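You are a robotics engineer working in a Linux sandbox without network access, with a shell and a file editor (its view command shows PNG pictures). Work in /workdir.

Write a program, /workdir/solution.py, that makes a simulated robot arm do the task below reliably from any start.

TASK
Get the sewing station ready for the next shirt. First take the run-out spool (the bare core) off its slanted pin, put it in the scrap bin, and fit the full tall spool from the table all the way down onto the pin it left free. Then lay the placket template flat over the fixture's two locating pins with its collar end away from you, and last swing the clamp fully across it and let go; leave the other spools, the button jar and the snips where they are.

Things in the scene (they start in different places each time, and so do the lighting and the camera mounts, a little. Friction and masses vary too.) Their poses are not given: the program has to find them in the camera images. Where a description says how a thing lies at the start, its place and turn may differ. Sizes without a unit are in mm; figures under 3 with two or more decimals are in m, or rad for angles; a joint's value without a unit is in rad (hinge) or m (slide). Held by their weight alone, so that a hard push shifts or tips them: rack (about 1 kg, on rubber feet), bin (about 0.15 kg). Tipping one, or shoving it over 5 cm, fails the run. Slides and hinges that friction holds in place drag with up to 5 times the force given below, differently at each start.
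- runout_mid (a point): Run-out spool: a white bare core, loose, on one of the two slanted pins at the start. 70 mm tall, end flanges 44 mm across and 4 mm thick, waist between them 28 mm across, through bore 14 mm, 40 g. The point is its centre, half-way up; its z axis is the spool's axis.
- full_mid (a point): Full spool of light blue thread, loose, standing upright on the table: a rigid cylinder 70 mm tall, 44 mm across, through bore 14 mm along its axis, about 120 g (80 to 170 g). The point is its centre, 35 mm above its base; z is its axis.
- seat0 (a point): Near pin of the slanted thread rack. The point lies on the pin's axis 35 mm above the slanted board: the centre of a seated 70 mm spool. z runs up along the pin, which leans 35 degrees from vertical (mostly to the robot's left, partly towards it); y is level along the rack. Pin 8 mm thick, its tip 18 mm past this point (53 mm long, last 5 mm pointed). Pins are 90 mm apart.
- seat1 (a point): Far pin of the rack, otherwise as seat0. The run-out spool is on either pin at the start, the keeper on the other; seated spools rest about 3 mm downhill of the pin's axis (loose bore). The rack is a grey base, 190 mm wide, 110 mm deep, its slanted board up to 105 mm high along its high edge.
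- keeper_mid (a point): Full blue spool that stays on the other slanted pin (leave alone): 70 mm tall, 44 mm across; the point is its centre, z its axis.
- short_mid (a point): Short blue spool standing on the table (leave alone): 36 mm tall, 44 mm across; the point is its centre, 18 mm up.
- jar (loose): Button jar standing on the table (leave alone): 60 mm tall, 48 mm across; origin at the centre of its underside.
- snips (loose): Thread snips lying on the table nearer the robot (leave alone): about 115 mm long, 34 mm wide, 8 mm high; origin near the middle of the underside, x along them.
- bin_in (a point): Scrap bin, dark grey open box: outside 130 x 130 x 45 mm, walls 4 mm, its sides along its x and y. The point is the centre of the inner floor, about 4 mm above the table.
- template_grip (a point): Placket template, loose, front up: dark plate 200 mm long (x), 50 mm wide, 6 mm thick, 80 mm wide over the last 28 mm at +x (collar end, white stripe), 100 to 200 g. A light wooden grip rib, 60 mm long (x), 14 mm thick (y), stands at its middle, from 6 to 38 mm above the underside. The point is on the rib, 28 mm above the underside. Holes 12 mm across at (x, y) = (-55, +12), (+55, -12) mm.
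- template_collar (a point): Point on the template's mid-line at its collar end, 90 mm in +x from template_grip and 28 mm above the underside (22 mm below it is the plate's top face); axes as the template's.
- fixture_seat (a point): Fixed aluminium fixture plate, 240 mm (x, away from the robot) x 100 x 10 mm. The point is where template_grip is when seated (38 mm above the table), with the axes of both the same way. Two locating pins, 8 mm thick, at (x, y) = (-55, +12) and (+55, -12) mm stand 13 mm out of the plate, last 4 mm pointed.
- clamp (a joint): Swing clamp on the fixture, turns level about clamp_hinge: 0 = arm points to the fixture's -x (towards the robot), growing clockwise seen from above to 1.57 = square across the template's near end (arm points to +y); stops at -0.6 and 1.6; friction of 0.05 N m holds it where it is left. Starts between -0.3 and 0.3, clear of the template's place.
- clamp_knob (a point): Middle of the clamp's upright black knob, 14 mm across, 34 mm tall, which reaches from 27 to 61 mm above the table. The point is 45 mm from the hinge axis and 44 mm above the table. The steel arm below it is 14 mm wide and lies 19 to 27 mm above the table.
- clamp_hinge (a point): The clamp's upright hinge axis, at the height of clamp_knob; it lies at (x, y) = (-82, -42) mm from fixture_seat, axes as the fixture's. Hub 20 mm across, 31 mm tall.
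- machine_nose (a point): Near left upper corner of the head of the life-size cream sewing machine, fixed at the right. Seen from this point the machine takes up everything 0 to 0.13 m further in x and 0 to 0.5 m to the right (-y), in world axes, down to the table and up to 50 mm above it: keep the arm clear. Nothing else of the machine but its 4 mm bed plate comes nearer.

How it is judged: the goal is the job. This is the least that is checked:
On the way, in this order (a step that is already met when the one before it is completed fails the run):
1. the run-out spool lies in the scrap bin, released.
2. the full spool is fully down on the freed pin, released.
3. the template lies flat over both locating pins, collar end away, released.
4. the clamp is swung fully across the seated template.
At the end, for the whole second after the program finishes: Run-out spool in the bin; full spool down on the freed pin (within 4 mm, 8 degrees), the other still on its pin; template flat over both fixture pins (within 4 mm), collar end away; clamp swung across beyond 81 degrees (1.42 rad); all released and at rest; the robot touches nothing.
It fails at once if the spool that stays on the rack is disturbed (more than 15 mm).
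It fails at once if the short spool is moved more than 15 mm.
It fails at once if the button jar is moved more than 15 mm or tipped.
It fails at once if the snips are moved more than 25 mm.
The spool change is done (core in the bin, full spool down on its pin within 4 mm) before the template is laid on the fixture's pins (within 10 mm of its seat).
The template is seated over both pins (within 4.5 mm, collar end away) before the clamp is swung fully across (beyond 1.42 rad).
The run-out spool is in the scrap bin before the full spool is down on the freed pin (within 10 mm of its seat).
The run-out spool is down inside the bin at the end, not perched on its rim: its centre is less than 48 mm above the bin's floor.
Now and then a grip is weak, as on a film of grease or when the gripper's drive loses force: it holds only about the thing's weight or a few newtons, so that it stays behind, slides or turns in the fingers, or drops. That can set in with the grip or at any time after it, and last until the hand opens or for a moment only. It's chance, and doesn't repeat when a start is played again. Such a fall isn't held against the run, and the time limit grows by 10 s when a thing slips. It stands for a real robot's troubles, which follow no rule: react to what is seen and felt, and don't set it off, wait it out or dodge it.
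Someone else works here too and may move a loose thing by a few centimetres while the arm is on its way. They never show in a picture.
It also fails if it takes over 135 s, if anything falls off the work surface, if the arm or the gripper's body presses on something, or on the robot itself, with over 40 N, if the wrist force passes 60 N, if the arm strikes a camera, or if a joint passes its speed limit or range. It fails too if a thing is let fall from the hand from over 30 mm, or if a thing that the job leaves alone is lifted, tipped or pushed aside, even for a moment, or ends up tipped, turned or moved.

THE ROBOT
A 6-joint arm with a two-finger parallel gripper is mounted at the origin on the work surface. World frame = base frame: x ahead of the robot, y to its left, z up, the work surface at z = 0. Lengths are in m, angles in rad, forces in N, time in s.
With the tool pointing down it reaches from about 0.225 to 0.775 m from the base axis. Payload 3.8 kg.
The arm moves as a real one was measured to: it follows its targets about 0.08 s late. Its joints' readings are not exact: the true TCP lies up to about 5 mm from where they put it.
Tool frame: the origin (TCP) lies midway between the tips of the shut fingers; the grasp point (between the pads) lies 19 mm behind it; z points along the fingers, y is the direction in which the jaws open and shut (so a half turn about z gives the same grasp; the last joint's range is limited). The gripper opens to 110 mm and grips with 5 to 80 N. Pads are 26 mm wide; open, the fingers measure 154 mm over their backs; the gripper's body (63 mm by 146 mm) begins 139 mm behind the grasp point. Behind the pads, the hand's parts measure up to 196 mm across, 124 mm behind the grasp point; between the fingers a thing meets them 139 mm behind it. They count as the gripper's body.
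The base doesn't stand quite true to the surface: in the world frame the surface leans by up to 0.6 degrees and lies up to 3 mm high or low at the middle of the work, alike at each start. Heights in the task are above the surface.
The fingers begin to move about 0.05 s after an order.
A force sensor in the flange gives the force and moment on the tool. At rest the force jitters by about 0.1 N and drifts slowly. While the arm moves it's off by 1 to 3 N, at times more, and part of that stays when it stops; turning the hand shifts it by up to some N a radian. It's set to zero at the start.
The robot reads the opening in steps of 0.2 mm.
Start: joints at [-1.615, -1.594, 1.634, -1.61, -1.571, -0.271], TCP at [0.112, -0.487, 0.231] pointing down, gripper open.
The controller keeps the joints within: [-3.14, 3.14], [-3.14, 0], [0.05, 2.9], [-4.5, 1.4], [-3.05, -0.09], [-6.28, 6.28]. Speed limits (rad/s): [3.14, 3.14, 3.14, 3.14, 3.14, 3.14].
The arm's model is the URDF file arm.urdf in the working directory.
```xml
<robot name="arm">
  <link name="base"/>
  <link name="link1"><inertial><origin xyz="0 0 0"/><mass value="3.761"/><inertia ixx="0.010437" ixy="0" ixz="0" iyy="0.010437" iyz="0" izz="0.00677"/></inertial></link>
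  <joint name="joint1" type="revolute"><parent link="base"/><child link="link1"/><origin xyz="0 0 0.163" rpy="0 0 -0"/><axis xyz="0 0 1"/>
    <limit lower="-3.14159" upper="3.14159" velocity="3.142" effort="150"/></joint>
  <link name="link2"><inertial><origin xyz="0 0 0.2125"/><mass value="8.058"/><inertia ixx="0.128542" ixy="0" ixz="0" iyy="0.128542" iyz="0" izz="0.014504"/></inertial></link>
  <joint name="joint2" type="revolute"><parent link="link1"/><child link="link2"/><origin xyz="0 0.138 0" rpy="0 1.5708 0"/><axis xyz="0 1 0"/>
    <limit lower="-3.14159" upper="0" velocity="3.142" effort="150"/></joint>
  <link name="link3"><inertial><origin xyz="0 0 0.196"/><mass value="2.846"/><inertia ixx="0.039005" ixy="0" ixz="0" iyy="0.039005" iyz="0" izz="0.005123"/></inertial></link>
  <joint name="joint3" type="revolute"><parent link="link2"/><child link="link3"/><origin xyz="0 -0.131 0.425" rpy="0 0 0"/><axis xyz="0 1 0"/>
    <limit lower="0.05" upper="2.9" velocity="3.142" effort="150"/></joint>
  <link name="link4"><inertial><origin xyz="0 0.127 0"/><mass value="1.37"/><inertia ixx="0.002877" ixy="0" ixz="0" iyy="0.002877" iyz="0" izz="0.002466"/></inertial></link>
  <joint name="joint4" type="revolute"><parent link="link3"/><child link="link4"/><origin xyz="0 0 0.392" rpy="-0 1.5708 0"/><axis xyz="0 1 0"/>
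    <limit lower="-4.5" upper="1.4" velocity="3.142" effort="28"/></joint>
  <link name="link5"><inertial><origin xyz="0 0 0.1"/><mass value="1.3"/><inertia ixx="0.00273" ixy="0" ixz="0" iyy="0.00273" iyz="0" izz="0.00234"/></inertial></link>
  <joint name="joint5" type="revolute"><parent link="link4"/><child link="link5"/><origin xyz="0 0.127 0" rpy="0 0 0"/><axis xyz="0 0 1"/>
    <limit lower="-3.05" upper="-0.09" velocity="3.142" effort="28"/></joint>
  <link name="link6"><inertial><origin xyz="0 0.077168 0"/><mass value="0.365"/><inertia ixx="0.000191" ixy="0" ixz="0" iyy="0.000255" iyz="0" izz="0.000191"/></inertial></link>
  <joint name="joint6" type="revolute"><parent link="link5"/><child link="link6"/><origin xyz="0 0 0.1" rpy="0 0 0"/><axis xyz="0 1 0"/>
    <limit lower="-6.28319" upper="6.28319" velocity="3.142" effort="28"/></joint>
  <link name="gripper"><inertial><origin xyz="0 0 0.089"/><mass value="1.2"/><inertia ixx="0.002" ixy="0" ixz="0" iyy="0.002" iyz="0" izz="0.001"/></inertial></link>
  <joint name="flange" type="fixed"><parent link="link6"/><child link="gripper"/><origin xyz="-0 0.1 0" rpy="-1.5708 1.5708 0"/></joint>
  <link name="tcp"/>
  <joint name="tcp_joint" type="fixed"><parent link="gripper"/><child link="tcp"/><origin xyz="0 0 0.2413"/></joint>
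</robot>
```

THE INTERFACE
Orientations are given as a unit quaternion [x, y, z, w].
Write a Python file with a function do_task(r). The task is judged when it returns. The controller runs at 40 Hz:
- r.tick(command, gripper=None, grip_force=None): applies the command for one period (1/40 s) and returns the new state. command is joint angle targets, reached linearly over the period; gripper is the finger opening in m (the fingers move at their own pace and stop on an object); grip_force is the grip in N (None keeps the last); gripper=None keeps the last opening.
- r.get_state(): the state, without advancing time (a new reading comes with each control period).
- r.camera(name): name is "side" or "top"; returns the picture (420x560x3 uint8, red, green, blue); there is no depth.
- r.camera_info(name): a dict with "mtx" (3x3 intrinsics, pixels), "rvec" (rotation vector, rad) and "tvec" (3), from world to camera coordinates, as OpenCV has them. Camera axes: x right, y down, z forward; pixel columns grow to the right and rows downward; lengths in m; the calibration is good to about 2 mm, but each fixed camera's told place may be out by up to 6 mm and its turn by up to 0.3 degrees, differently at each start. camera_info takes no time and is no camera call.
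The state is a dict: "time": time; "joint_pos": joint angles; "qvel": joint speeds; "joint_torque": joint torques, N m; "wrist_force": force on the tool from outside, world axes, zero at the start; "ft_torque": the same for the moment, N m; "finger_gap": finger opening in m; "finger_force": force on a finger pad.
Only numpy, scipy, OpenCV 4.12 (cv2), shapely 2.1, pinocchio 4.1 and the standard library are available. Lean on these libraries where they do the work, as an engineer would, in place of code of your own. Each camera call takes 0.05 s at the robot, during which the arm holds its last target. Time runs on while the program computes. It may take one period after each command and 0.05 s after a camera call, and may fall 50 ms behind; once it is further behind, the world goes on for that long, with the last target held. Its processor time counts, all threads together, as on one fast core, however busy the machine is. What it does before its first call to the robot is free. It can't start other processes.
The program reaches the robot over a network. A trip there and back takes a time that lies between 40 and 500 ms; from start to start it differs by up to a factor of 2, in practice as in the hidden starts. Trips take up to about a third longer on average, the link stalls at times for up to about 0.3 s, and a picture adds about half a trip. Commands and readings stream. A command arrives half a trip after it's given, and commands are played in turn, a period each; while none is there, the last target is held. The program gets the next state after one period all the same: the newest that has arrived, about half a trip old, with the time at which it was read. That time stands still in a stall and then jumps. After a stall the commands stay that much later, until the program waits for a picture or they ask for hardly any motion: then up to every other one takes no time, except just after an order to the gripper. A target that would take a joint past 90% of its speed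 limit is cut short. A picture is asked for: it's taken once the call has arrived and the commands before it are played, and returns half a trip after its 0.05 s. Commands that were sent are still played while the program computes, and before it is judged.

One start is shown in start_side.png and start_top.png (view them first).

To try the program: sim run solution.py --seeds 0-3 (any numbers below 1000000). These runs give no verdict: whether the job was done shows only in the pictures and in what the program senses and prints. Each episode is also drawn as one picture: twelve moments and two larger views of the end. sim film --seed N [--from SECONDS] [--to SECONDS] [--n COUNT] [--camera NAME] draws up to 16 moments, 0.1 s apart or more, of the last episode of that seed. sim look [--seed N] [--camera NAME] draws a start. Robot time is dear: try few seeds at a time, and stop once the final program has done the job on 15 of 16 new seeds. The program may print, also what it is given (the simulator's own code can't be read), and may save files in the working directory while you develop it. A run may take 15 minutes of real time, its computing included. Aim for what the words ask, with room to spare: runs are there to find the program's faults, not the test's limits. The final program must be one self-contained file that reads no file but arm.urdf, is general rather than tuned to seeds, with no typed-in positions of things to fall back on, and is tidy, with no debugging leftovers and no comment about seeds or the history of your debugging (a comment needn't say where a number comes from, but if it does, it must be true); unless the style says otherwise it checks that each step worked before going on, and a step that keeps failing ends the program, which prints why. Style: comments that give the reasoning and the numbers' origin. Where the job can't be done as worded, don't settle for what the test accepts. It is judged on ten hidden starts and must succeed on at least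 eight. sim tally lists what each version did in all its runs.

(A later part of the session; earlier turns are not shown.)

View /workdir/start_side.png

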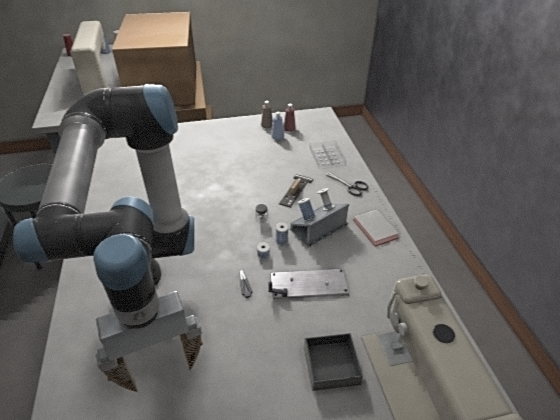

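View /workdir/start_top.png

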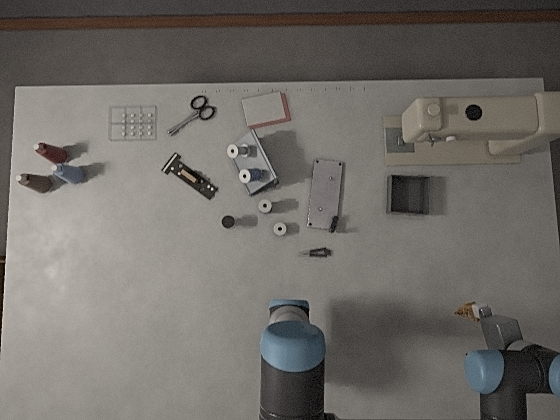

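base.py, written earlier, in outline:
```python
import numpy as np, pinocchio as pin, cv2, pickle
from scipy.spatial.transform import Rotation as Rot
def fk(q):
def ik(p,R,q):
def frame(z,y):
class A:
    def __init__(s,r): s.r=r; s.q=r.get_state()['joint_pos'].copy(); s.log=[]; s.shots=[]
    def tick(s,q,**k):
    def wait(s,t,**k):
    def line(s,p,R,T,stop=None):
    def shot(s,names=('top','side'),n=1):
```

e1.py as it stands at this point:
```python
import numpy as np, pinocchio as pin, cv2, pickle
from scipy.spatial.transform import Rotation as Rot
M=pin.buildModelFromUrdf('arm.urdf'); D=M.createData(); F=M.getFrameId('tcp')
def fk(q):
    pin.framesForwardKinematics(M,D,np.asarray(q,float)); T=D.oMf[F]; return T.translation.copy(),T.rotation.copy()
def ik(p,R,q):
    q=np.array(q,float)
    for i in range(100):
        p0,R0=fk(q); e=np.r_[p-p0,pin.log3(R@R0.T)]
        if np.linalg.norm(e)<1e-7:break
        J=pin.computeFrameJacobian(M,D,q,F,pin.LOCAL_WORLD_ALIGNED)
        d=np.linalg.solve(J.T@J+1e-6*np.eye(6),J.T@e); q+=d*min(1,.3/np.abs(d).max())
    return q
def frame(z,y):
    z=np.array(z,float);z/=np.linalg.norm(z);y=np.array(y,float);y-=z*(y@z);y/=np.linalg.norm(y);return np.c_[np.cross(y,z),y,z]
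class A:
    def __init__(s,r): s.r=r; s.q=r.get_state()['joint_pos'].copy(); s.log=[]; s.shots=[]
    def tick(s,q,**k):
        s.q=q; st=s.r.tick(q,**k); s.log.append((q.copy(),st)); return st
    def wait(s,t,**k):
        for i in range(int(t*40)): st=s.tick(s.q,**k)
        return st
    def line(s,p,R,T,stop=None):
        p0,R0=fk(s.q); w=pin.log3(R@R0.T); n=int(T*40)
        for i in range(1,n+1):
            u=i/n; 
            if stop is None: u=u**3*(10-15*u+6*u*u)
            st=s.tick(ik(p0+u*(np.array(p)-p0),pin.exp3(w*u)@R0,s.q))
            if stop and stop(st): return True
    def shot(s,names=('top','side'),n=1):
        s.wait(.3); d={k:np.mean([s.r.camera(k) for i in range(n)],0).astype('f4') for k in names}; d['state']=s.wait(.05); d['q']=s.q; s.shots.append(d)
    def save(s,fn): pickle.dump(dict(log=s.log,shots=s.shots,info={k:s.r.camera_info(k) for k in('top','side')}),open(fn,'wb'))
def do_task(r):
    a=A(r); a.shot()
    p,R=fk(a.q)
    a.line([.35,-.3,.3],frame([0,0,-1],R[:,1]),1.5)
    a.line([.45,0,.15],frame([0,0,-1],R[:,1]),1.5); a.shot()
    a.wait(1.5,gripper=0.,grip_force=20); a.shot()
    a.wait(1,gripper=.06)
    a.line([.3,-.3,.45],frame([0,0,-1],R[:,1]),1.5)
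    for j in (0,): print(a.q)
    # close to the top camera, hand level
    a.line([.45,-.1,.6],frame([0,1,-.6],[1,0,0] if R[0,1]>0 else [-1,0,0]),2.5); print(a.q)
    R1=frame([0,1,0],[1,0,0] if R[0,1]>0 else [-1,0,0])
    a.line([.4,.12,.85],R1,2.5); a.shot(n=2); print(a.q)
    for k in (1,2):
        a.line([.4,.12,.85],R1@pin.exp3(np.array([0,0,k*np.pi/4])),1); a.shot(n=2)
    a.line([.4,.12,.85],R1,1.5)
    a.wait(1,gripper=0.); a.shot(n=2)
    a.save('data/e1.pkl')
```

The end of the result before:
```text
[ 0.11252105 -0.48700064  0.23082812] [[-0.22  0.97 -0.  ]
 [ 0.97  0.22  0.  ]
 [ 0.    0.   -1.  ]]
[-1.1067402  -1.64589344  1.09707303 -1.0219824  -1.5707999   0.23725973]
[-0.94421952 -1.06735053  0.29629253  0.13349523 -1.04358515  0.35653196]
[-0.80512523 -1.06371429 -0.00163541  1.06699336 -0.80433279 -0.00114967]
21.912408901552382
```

```bash
cd /workdir; sed -i 's/\[.45,-.1,.6\]/[.4,-.05,.5]/; s/\[.4,.12,.85\]/[.36,.12,.78]/g' e1.py
cat > dry.py <<'E'
import sys,importlib,numpy as np
e=importlib.import_module(sys.argv[1])
class R:
    q=np.array([-1.615, -1.594, 1.634, -1.61, -1.571, -0.271]);m=0;t=0
    def get_state(s):return {'joint_pos':s.q}
    def tick(s,q,**k): s.m=max(s.m,np.abs(q-s.q).max()*40); s.q=q; s.t+=.025; return s.get_state()
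    def camera(s,n): return np.zeros((2,2,3))
    def camera_info(s,n): return 0
r=R();e.do_task(r);print(r.m,r.t)
E
python dry.py e1
```

```text
[-1.1067402  -1.64589344  1.09707303 -1.0219824  -1.5707999   0.23725973]
[-0.96558469 -1.32670474  0.84680712 -0.15041739 -1.06116473  0.3419488 ]
[-8.73846474e-01 -1.04012690e+00 -4.36366785e-02  1.08375829e+00
 -8.73849224e-01 -4.99303693e-06]
18.666895756599363 18.949999999999992
```

```bash
cd /workdir; sed -i 's/\[.36,.12,.78\]/[.34,.14,.72]/g' e1.py; python dry.py e1 && sim run e1.py --seeds 0; python - <<'E'
import pickle,cv2,numpy as np
d=pickle.load(open('/workdir/data/e1.pkl','rb'))
S=d['shots']
f=lambda a:np.clip(a[...,::-1]*1.3,0,255).astype('u1')
cv2.imwrite('/tmp/a.png',np.vstack([np.hstack([f(S[i][n]) for i in ii]) for n,ii in (('top',(1,2,3)),('side',(1,2,3)),('top',(4,5,6)),('side',(4,5,6)))]))
E
```

View /tmp/a.png

```text
[-1.1067402  -1.64589344  1.09707303 -1.0219824  -1.5707999   0.23725973]
[-0.96558469 -1.32670474  0.84680712 -0.15041739 -1.06116473  0.3419488 ]
[-8.80556898e-01 -1.43207040e+00  7.85746307e-01  6.46316744e-01
 -8.80560571e-01 -3.67317767e-06]
1.9620373302483207 18.949999999999992
seed 0: ran (30.59 s, 0.08 s of it while the program computed)
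  peaks (forces smoothed over 0.04 s; joint_speed as a share of its limit): {'wrist_N': 1.8, 'joint_speed': 0.62}
  printed:
    [-1.1067402  -1.64589344  1.09707303 -1.0219824  -1.5707999   0.2372598 ]
    [-0.96558469 -1.32670474  0.84680712 -0.15041739 -1.06116473  0.3419488 ]
    [-8.80556898e-01 -1.43207040e+00  7.85746307e-01  6.46316744e-01
     -8.80560571e-01 -3.67317767e-06]
seed 0 drawn, picture: /workdir/pics/film_21_0.png
1 run
```

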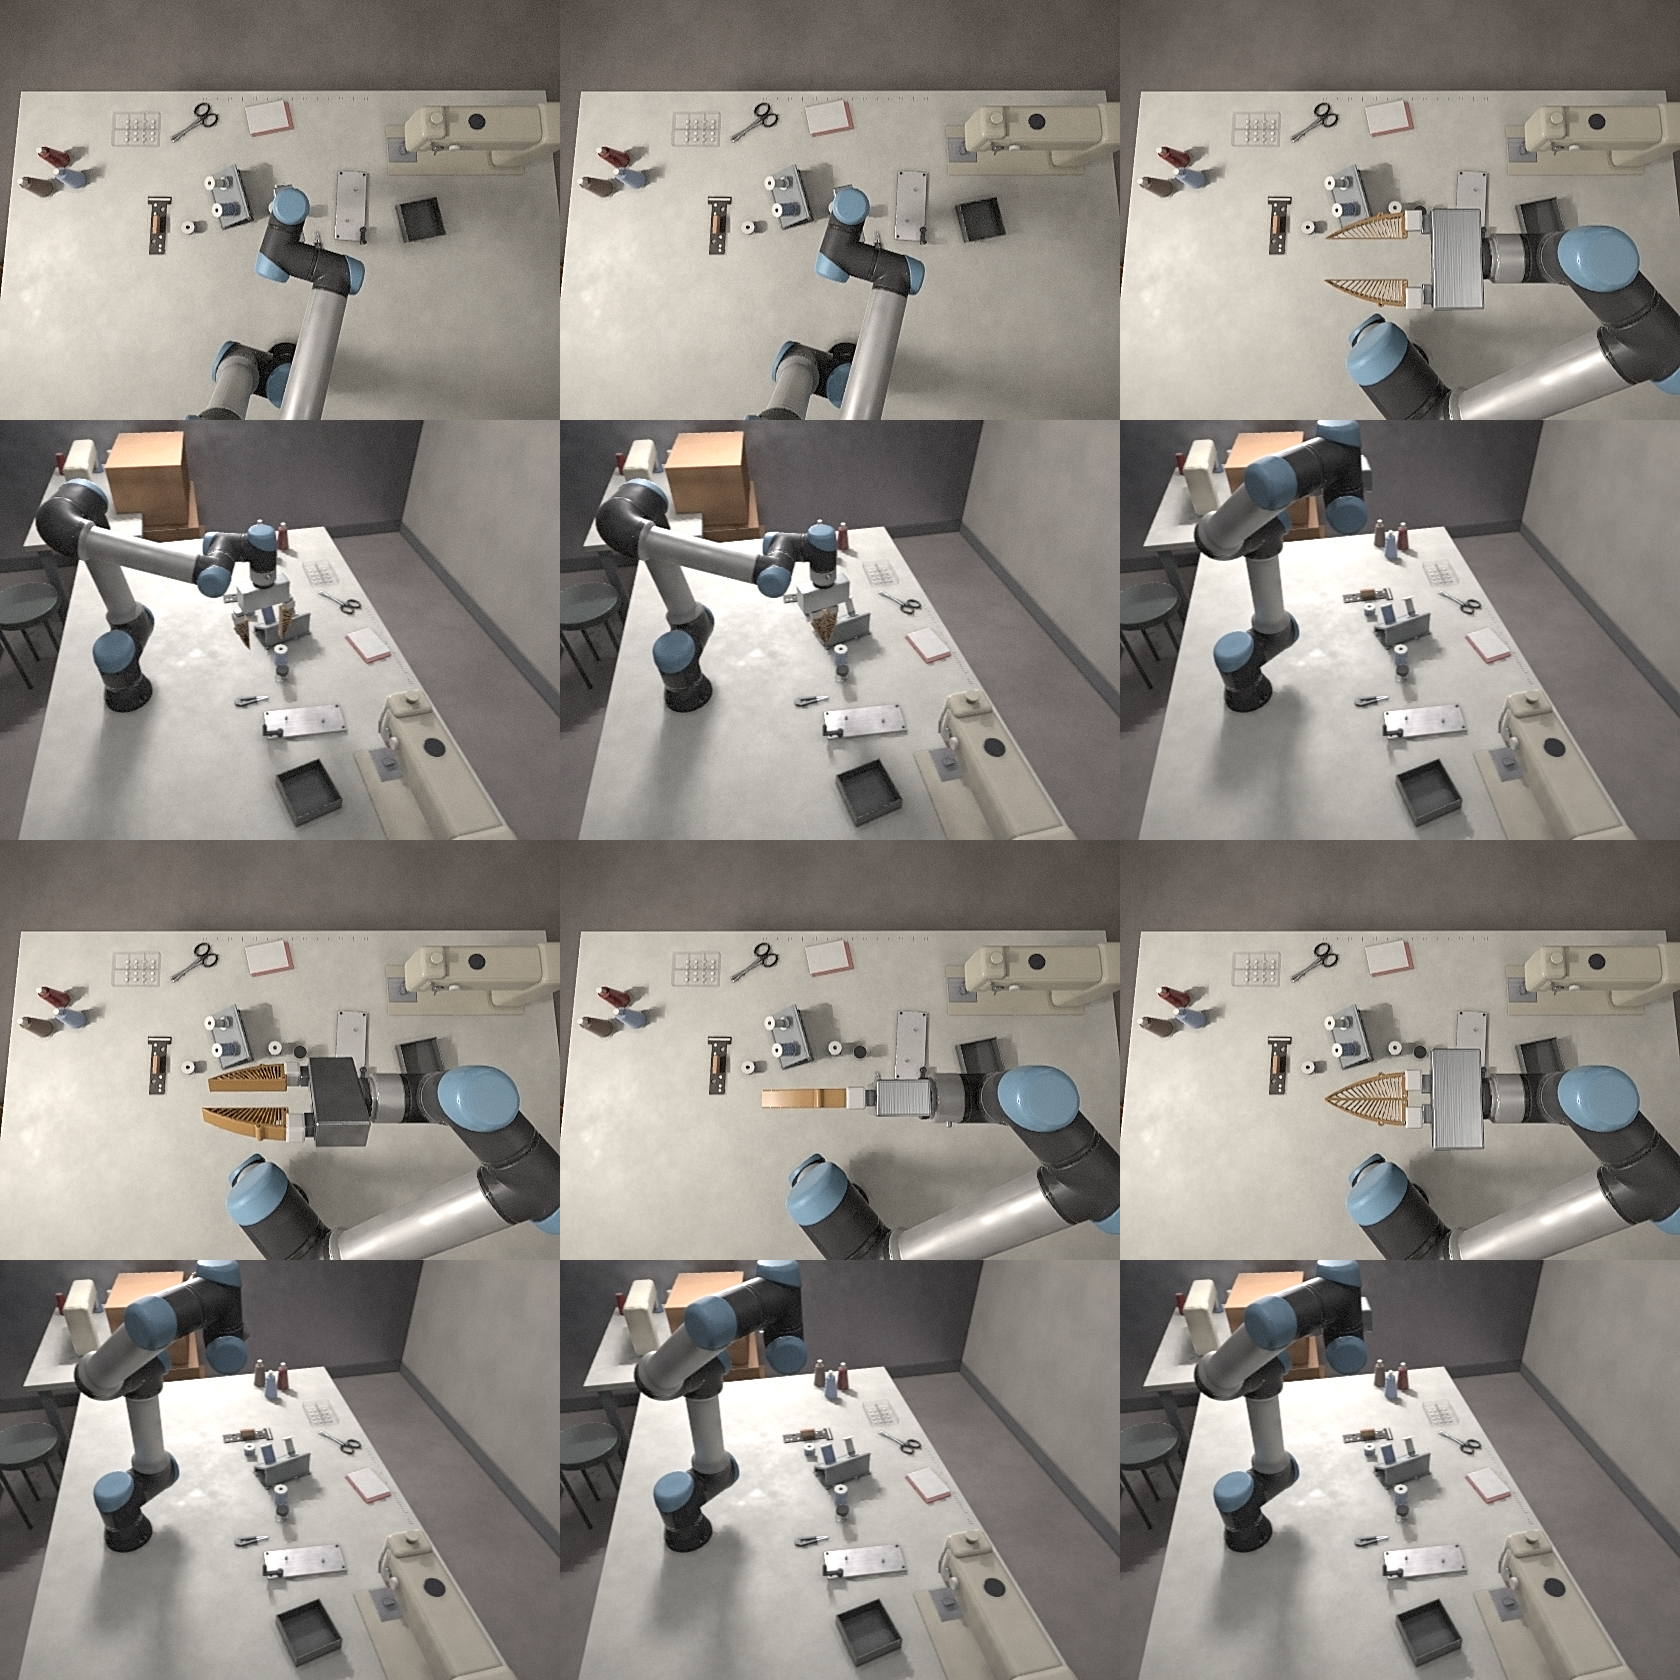

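```bash
cd /workdir; cat > t1.py <<'E'
from base import *
d=pickle.load(open('data/e1.pkl','rb')); S=d['shots']
def proj(i,P): return cv2.projectPoints(P.reshape(-1,1,3),i['rvec'],i['tvec'],i['mtx'],None)[0].reshape(P.shape[:-1]+(2,))
out=[]
for k,ax in((3,1),(6,1),(5,0)):
    p,R=fk(S[k]['state']['joint_pos'])
    z,y=np.meshgrid(np.arange(-280,20,.25)/1e3,np.arange(-85,85,.25)/1e3)
    up=R[:,1-ax]*np.sign(R[2,1-ax])
    P=p+z[...,None]*R[:,2]+y[...,None]*R[:,ax]+up*(.013 if ax else .03)
    uv=proj(d['info']['top'],P).astype('f4')
    im=np.clip(cv2.remap(S[k]['top'],uv[...,0],uv[...,1],cv2.INTER_CUBIC)[...,::-1]*1.4,0,255).astype('u1').copy()
    for g in range(0,1200,80): cv2.line(im,(g,0),(g,680),(0,255,0) if g==1120 else (255,0,0),1)
    for g in range(20,680,80): cv2.line(im,(0,g),(1200,g),(0,255,0) if g==340 else (255,0,0),1)
    out.append(im); print(S[k]['state']['finger_gap'])
cv2.imwrite('/tmp/a.png',np.vstack(out))
L=d['log']
for i in range(125,215,3): print(i,round(L[i][1]['time'],3),round(L[i][1]['finger_gap'],4),L[i][1]['finger_force'],L[i][1]['wrist_force'].round(2),((fk(L[i][0])[0]-fk(L[i][1]['joint_pos'])[0])*1e3).round(2))
E
python t1.py
```

View /tmp/a.png

View /workdir/pics/film_21_0.png

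```text
0.059926
0.000498
0.059926
125 3.933 0.1106 0.0 [-1.1   1.31 -1.46] [ 24.99  75.59 -37.81]
128 4.017 0.1106 0.0 [-0.55  2.22 -0.09] [ 18.06  54.43 -27.24]
131 4.092 0.1106 0.0 [ 0.16  0.8  -0.54] [ 12.25  36.69 -18.36]
134 4.167 0.1106 0.0 [-0.35  0.22 -0.92] [  7.34  21.71 -10.85]
137 4.242 0.1106 0.0 [ 0.28  0.19 -0.03] [ 3.76 10.9  -5.47]
140 4.308 0.1106 0.0 [ 0.15  0.84 -1.64] [ 1.76  4.73 -2.34]
143 4.392 0.1106 0.0 [-0.72  0.51 -0.97] [ 0.47  0.91 -0.47]
146 5.4 0.1106 0.0 [-0.56 -0.1  -0.37] [0. 0. 0.]
149 5.475 0.1106 0.0 [-0.55 -0.25 -0.2 ] [ 0.  0. -0.]
152 5.542 0.1106 0.0 [-0.4  -0.42 -0.47] [ 0.  0. -0.]
155 5.625 0.1106 0.0 [-0.52 -0.04 -0.09] [ 0.  0. -0.]
158 5.7 0.1106 0.0 [-0.68 -0.06 -0.25] [ 0.  0. -0.]
161 5.775 0.1074 0.0 [-0.4  -0.24  0.07] [ 0.  0. -0.]
164 5.85 0.0845 0.0 [-0.47 -0.29 -0.23] [ 0.  0. -0.]
167 5.925 0.0548 0.0 [-0.34 -0.16 -0.19] [ 0.  0. -0.]
170 6.0 0.0237 0.0 [-0.21 -0.25 -0.08] [ 0.  0. -0.]
173 6.067 0.006 0.0 [-0.44 -0.24  0.02] [-0. -0. -0.]
176 6.15 0.001 0.0 [-0.28 -0.34 -0.29] [-0. -0. -0.]
179 6.217 0.0005 0.0 [-0.57 -0.27 -0.21] [-0.    0.   -0.01]
182 6.3 0.0005 0.0 [-0.54 -0.25 -0.19] [-0.  0. -0.]
185 6.375 0.0005 0.0 [-0.3  -0.11 -0.45] [0. 0. 0.]
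188 6.442 0.0005 0.0 [-0.55 -0.11 -0.25] [ 0.  0. -0.]
191 6.525 0.0005 0.0 [-0.54 -0.19 -0.37] [ 0.  0. -0.]
194 6.6 0.0005 0.0 [-0.41 -0.31 -0.12] [ 0. -0. -0.]
197 6.675 0.0005 0.0 [-0.52 -0.19 -0.04] [-0. -0. -0.]
200 6.733 0.0005 0.0 [-0.31 -0.29 -0.  ] [-0. -0.  0.]
203 6.825 0.0005 0.0 [-0.33 -0.13 -0.08] [ 0.  0. -0.]
206 6.9 0.0005 0.0 [-0.66 -0.44 -0.01] [ 0.  0. -0.]
209 6.975 0.0005 0.0 [-0.46 -0.14 -0.26] [ 0.    0.01 -0.  ]
212 7.05 0.0005 0.0 [-0.39 -0.34 -0.1 ] [-0.    0.01 -0.01]
```

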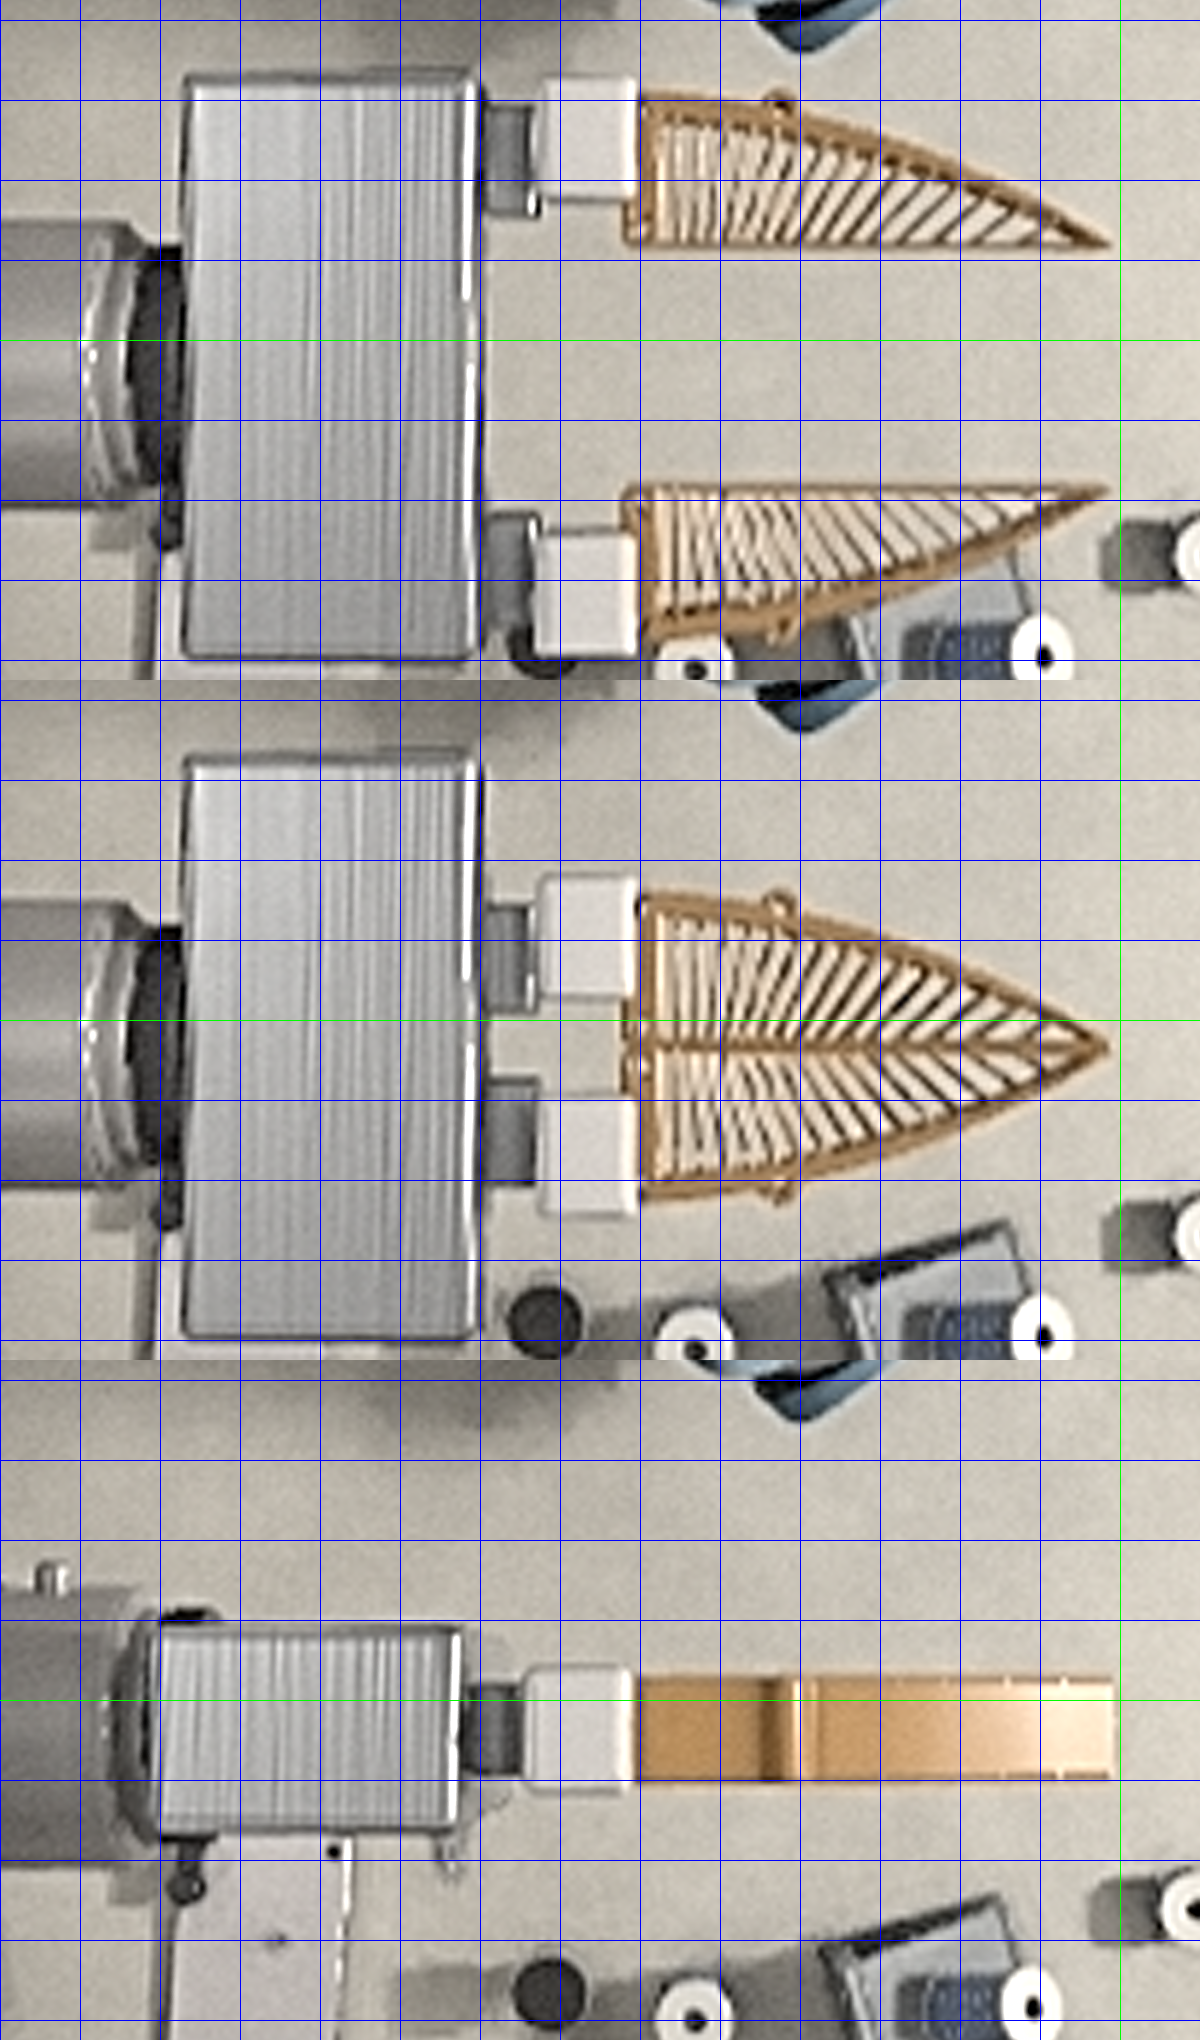

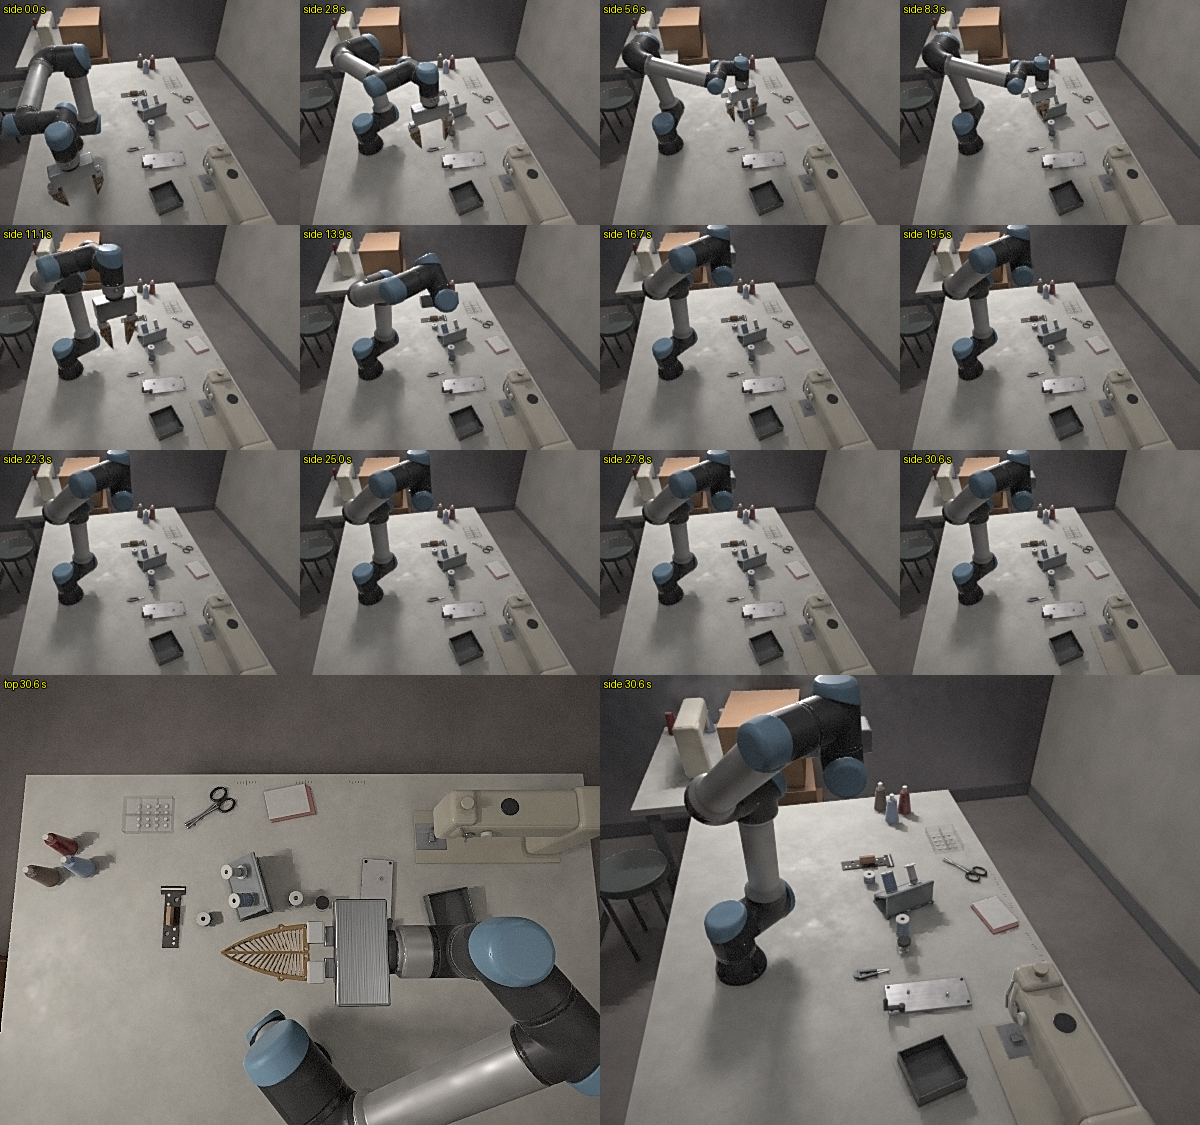

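```bash
cd /workdir; cat > vis0.py <<'E'
from base import *
from scipy import ndimage as ndi
def load(s):
    d=pickle.load(open(f'data/s{s}.pkl','rb')); 
    return {n:(np.mean(d[n][:2],0).astype('f4'),d[n+'_info']) for n in('top','side')}
def proj(i,P):
    R=cv2.Rodrigues(i['rvec'])[0]; c=(P@R.T+i['tvec'])@i['mtx'].T; return c[...,:2]/c[...,2:]
def ortho(im,i,z,xs,ys):
    X,Y=np.meshgrid(xs,ys,indexing='ij'); uv=proj(i,np.stack([X,Y,X*0+z],-1)).astype('f4'); return cv2.remap(im,uv[...,0],uv[...,1],cv2.INTER_CUBIC)
if __name__=='__main__':
  out=[]
  for s in (1,5,6,7):
    im,i=load(s)['top']
    o=np.clip(ortho(im,i,0.01,np.arange(.85,.15,-.001),np.arange(.6,-.6,-.001))[...,::-1]*1.5,0,255).astype('u1').copy()
    for g in range(50,700,100): cv2.line(o,(0,g),(1200,g),(0,200,0),1)
    for g in range(0,1200,100): cv2.line(o,(g,0),(g,700),(0,200,0),1)
    out.append(o)
  cv2.imwrite('/tmp/a.png',np.vstack([np.hstack(out[:2]),np.hstack(out[2:])]))
E
python vis0.py
```

View /tmp/a.png

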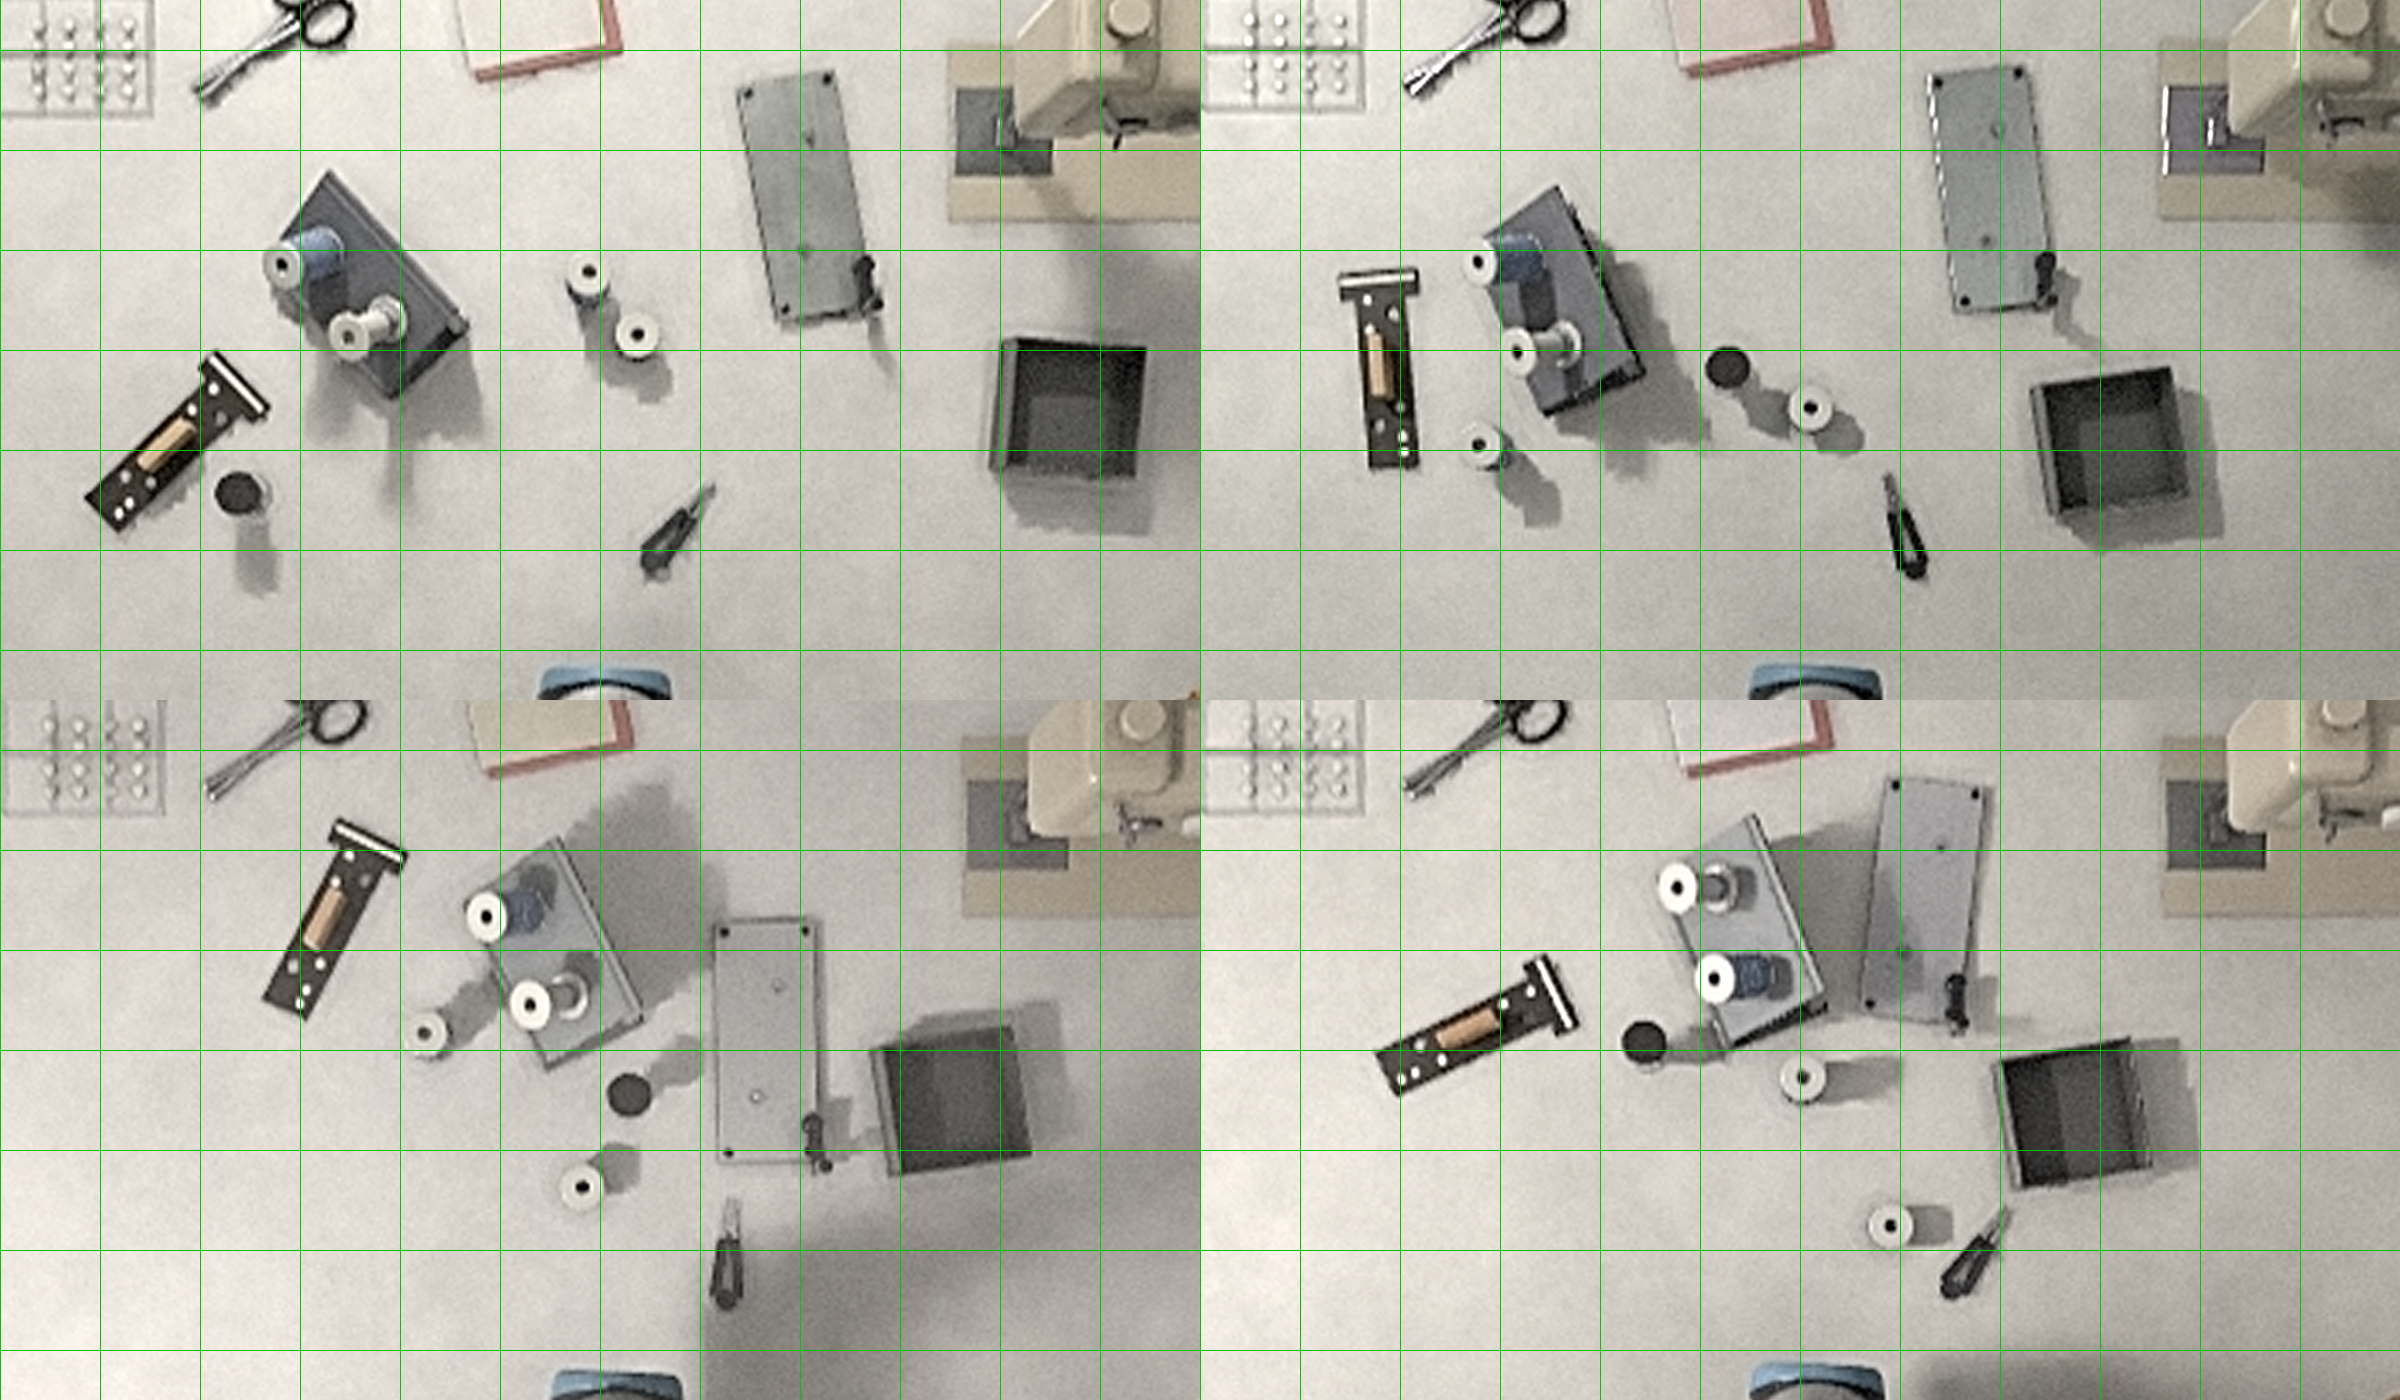

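```bash
cd /workdir; cat > p1.py <<'E'
from vis0 import *
def ray(i,uv,z):
    R=cv2.Rodrigues(i['rvec'])[0]; o=-R.T@i['tvec']; d=R.T@np.linalg.solve(i['mtx'],[*uv,1]); return o+d*(z-o[2])/d[2]
def peaks(m,thr,w=5):
    out=[]
    for v,u in np.argwhere((m==ndi.maximum_filter(m,w))&(m>thr)):
        if 0<v<419 and 0<u<559:
            f=lambda a,b,c:.5*(a-c)/(a-2*b+c-1e-9)
            out.append((u+f(*m[v,u-1:u+2]),v+f(*m[v-1:v+2,u]),m[v,u]))
    return np.array(out)
acc=[];accs=[];tri=[]
for s in range(20):
    d=load(s); im,i=d['top']; g=im.mean(2); lg=np.log(g+10)
    G=lambda a,s:cv2.GaussianBlur(a,(0,0),s)
    dot=G(lg,2.5)-G(lg,.9)
    pk=peaks(dot,.08); P=np.array([ray(i,p[:2],.01) for p in pk]); ok=(P[:,0]>.2)&(P[:,0]<.82)&(np.abs(P[:,1])<.55); pk=pk[ok];P=P[ok]
    ring=[]
    for p in pk:
        a=np.arange(16)*np.pi/8; v=ndi.map_coordinates(g,[p[1]+4.3*np.sin(a),p[0]+4.3*np.cos(a)],order=1); c=ndi.map_coordinates(G(g,.6),[[p[1]],[p[0]]],order=1)[0]
        ring.append((np.sort(v)[1]-c)/v.mean())
    ring=np.array(ring); o=np.argsort(-ring)[:9]
    print(s,' '.join('%.2f/%.2f'%(ring[k],pk[k,2]) for k in o))
    # fixture
    best=None; Q=P[ring>.15,:2]; rr=ring[ring>.15]
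    for a in Q:
      for b in Q:
        if abs(np.linalg.norm(a-b)-.08)<.006 and a[1]-b[1]>.06:
          y=(a-b)/np.linalg.norm(a-b); x=np.array([y[1],-y[0]])
          for c in Q:
            if np.linalg.norm(a-.22*x-c)<.01: best=(a,b,c)
    if best is None: print('nofix');continue
    a,b,c=best; print('   fix',np.linalg.norm(a-b).round(4),np.linalg.norm(a-c).round(4),((b+c)/2).round(3),np.arctan2(*(a-c)[::-1]).round(2))
    x=(a-c)/np.linalg.norm(a-c); y=np.array([-x[1],x[0]]); o=(b+c)/2
    X,Y=np.meshgrid(np.arange(150,-160,-.5)/1e3,np.arange(80,-80,-.5)/1e3,indexing='ij'); W=o+X[...,None]*x+Y[...,None]*y
    uv=proj(i,np.dstack([W,X*0+.01])).astype('f4'); acc.append(cv2.remap(im,uv[...,0],uv[...,1],cv2.INTER_CUBIC))
cv2.imwrite('/tmp/a.png',np.clip(np.hstack([np.mean(acc,0)]+acc[:4])[...,::-1]*1.6,0,255))
E
python p1.py
```

View /tmp/a.png

```text
0 0.91/1.49 0.82/1.39 0.74/0.82 0.73/0.83 0.57/0.79 0.50/0.81 0.35/0.77 0.30/0.47 0.27/0.21
   fix 0.0798 0.2203 [ 0.533 -0.227] -0.08
1 0.82/1.17 0.81/1.17 0.76/0.87 0.56/0.50 0.50/0.62 0.44/0.46 0.35/0.52 0.30/0.49 0.30/0.25
   fix 0.0802 0.2192 [ 0.656 -0.206] 0.17
2 0.93/1.56 0.83/1.25 0.83/1.19 0.74/0.86 0.63/0.89 0.57/0.79 0.40/0.68 0.29/0.47 0.27/0.21
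   fix 0.0803 0.2214 [ 0.52  -0.217] -0.04
3 0.93/1.58 0.90/1.52 0.88/1.50 0.86/1.39 0.62/0.81 0.51/0.84 0.46/0.51 0.43/0.62 0.40/0.74
   fix 0.0799 0.2206 [ 0.655 -0.081] 0.06
4 0.89/1.31 0.86/1.26 0.83/1.17 0.83/1.26 0.64/0.91 0.45/0.73 0.43/0.34 0.40/0.80 0.40/0.85
   fix 0.0797 0.2202 [ 0.585 -0.148] 0.17
5 0.87/1.35 0.85/1.33 0.80/1.01 0.78/0.98 0.65/0.81 0.62/0.86 0.57/0.90 0.40/0.68 0.37/0.74
   fix 0.081 0.2202 [ 0.663 -0.191] 0.12
6 0.91/1.44 0.87/1.19 0.80/1.03 0.64/0.61 0.54/0.54 0.42/0.50 0.34/0.49 0.26/0.30 0.25/0.26
   fix 0.0809 0.221 [ 0.509 -0.167] 0.02
7 0.91/1.56 0.88/1.43 0.86/1.34 0.75/0.88 0.64/0.86 0.58/0.75 0.49/0.97 0.46/0.74 0.33/0.24
   fix 0.0806 0.2202 [ 0.651 -0.122] -0.12
8 0.93/1.47 0.88/1.36 0.87/1.29 0.87/1.38 0.64/0.88 0.61/0.83 0.40/0.46 0.39/0.66 0.32/0.57
   fix 0.0799 0.2208 [ 0.595 -0.169] -0.06
9 0.91/1.50 0.84/1.35 0.76/0.89 0.70/0.75 0.62/0.84 0.58/0.79 0.57/0.75 0.38/0.30 0.28/0.51
   fix 0.0797 0.2201 [ 0.661 -0.114] -0.18
10 0.79/1.17 0.79/0.97 0.78/0.94 0.69/0.70 0.55/0.65 0.50/0.76 0.42/0.68 0.41/0.61 0.32/0.48
   fix 0.0801 0.2187 [ 0.683 -0.186] -0.14
11 0.91/1.44 0.81/1.10 0.78/1.24 0.73/1.00 0.64/0.85 0.59/0.77 0.49/0.73 0.48/0.67 0.32/0.68
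   fix 0.0807 0.2206 [ 0.461 -0.256] -0.14
12 0.91/1.44 0.85/1.43 0.76/1.43 0.65/0.67 0.63/0.78 0.60/0.81 0.49/0.82 0.39/0.52 0.34/0.24
   fix 0.08 0.2198 [ 0.547 -0.223] 0.1
13 0.89/1.36 0.86/1.23 0.79/1.13 0.65/0.65 0.55/0.63 0.55/0.62 0.49/0.52 0.29/0.58 0.26/0.43
   fix 0.0804 0.2214 [ 0.701 -0.123] -0.18
14 0.90/1.38 0.88/1.38 0.81/1.06 0.67/0.67 0.62/0.80 0.61/0.89 0.60/0.76 0.38/0.40 0.36/0.40
   fix 0.0808 0.2198 [ 0.622 -0.197] -0.06
15 0.87/1.24 0.75/0.84 0.69/0.86 0.57/0.56 0.52/0.56 0.50/0.50 0.42/0.50 0.24/0.31 0.24/0.29
   fix 0.081 0.2207 [ 0.548 -0.081] -0.13
16 0.87/1.23 0.80/1.49 0.80/1.14 0.76/1.19 0.61/0.73 0.57/0.80 0.49/0.84 0.30/0.24 0.28/0.46
   fix 0.0801 0.2198 [ 0.597 -0.083] 0.19
17 0.84/1.23 0.80/1.10 0.78/0.95 0.72/0.74 0.61/0.63 0.59/0.66 0.51/0.63 0.33/0.21 0.21/0.13
   fix 0.0805 0.2193 [ 0.611 -0.213] 0.07
18 0.94/1.51 0.87/1.33 0.87/1.44 0.74/0.89 0.66/0.83 0.55/0.65 0.53/0.86 0.42/0.45 0.39/0.66
   fix 0.0801 0.2194 [ 0.695 -0.161] 0.05
19 0.91/1.48 0.83/1.19 0.78/0.86 0.73/0.85 0.62/0.77 0.62/0.82 0.55/0.73 0.36/0.58 0.33/0.54
   fix 0.0801 0.2203 [ 0.664 -0.202] 0.08
[ WARN:0@2.254] global loadsave.cpp:1063 imwrite_ Unsupported depth image for selected encoder is fallbacked to CV_8U.
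```

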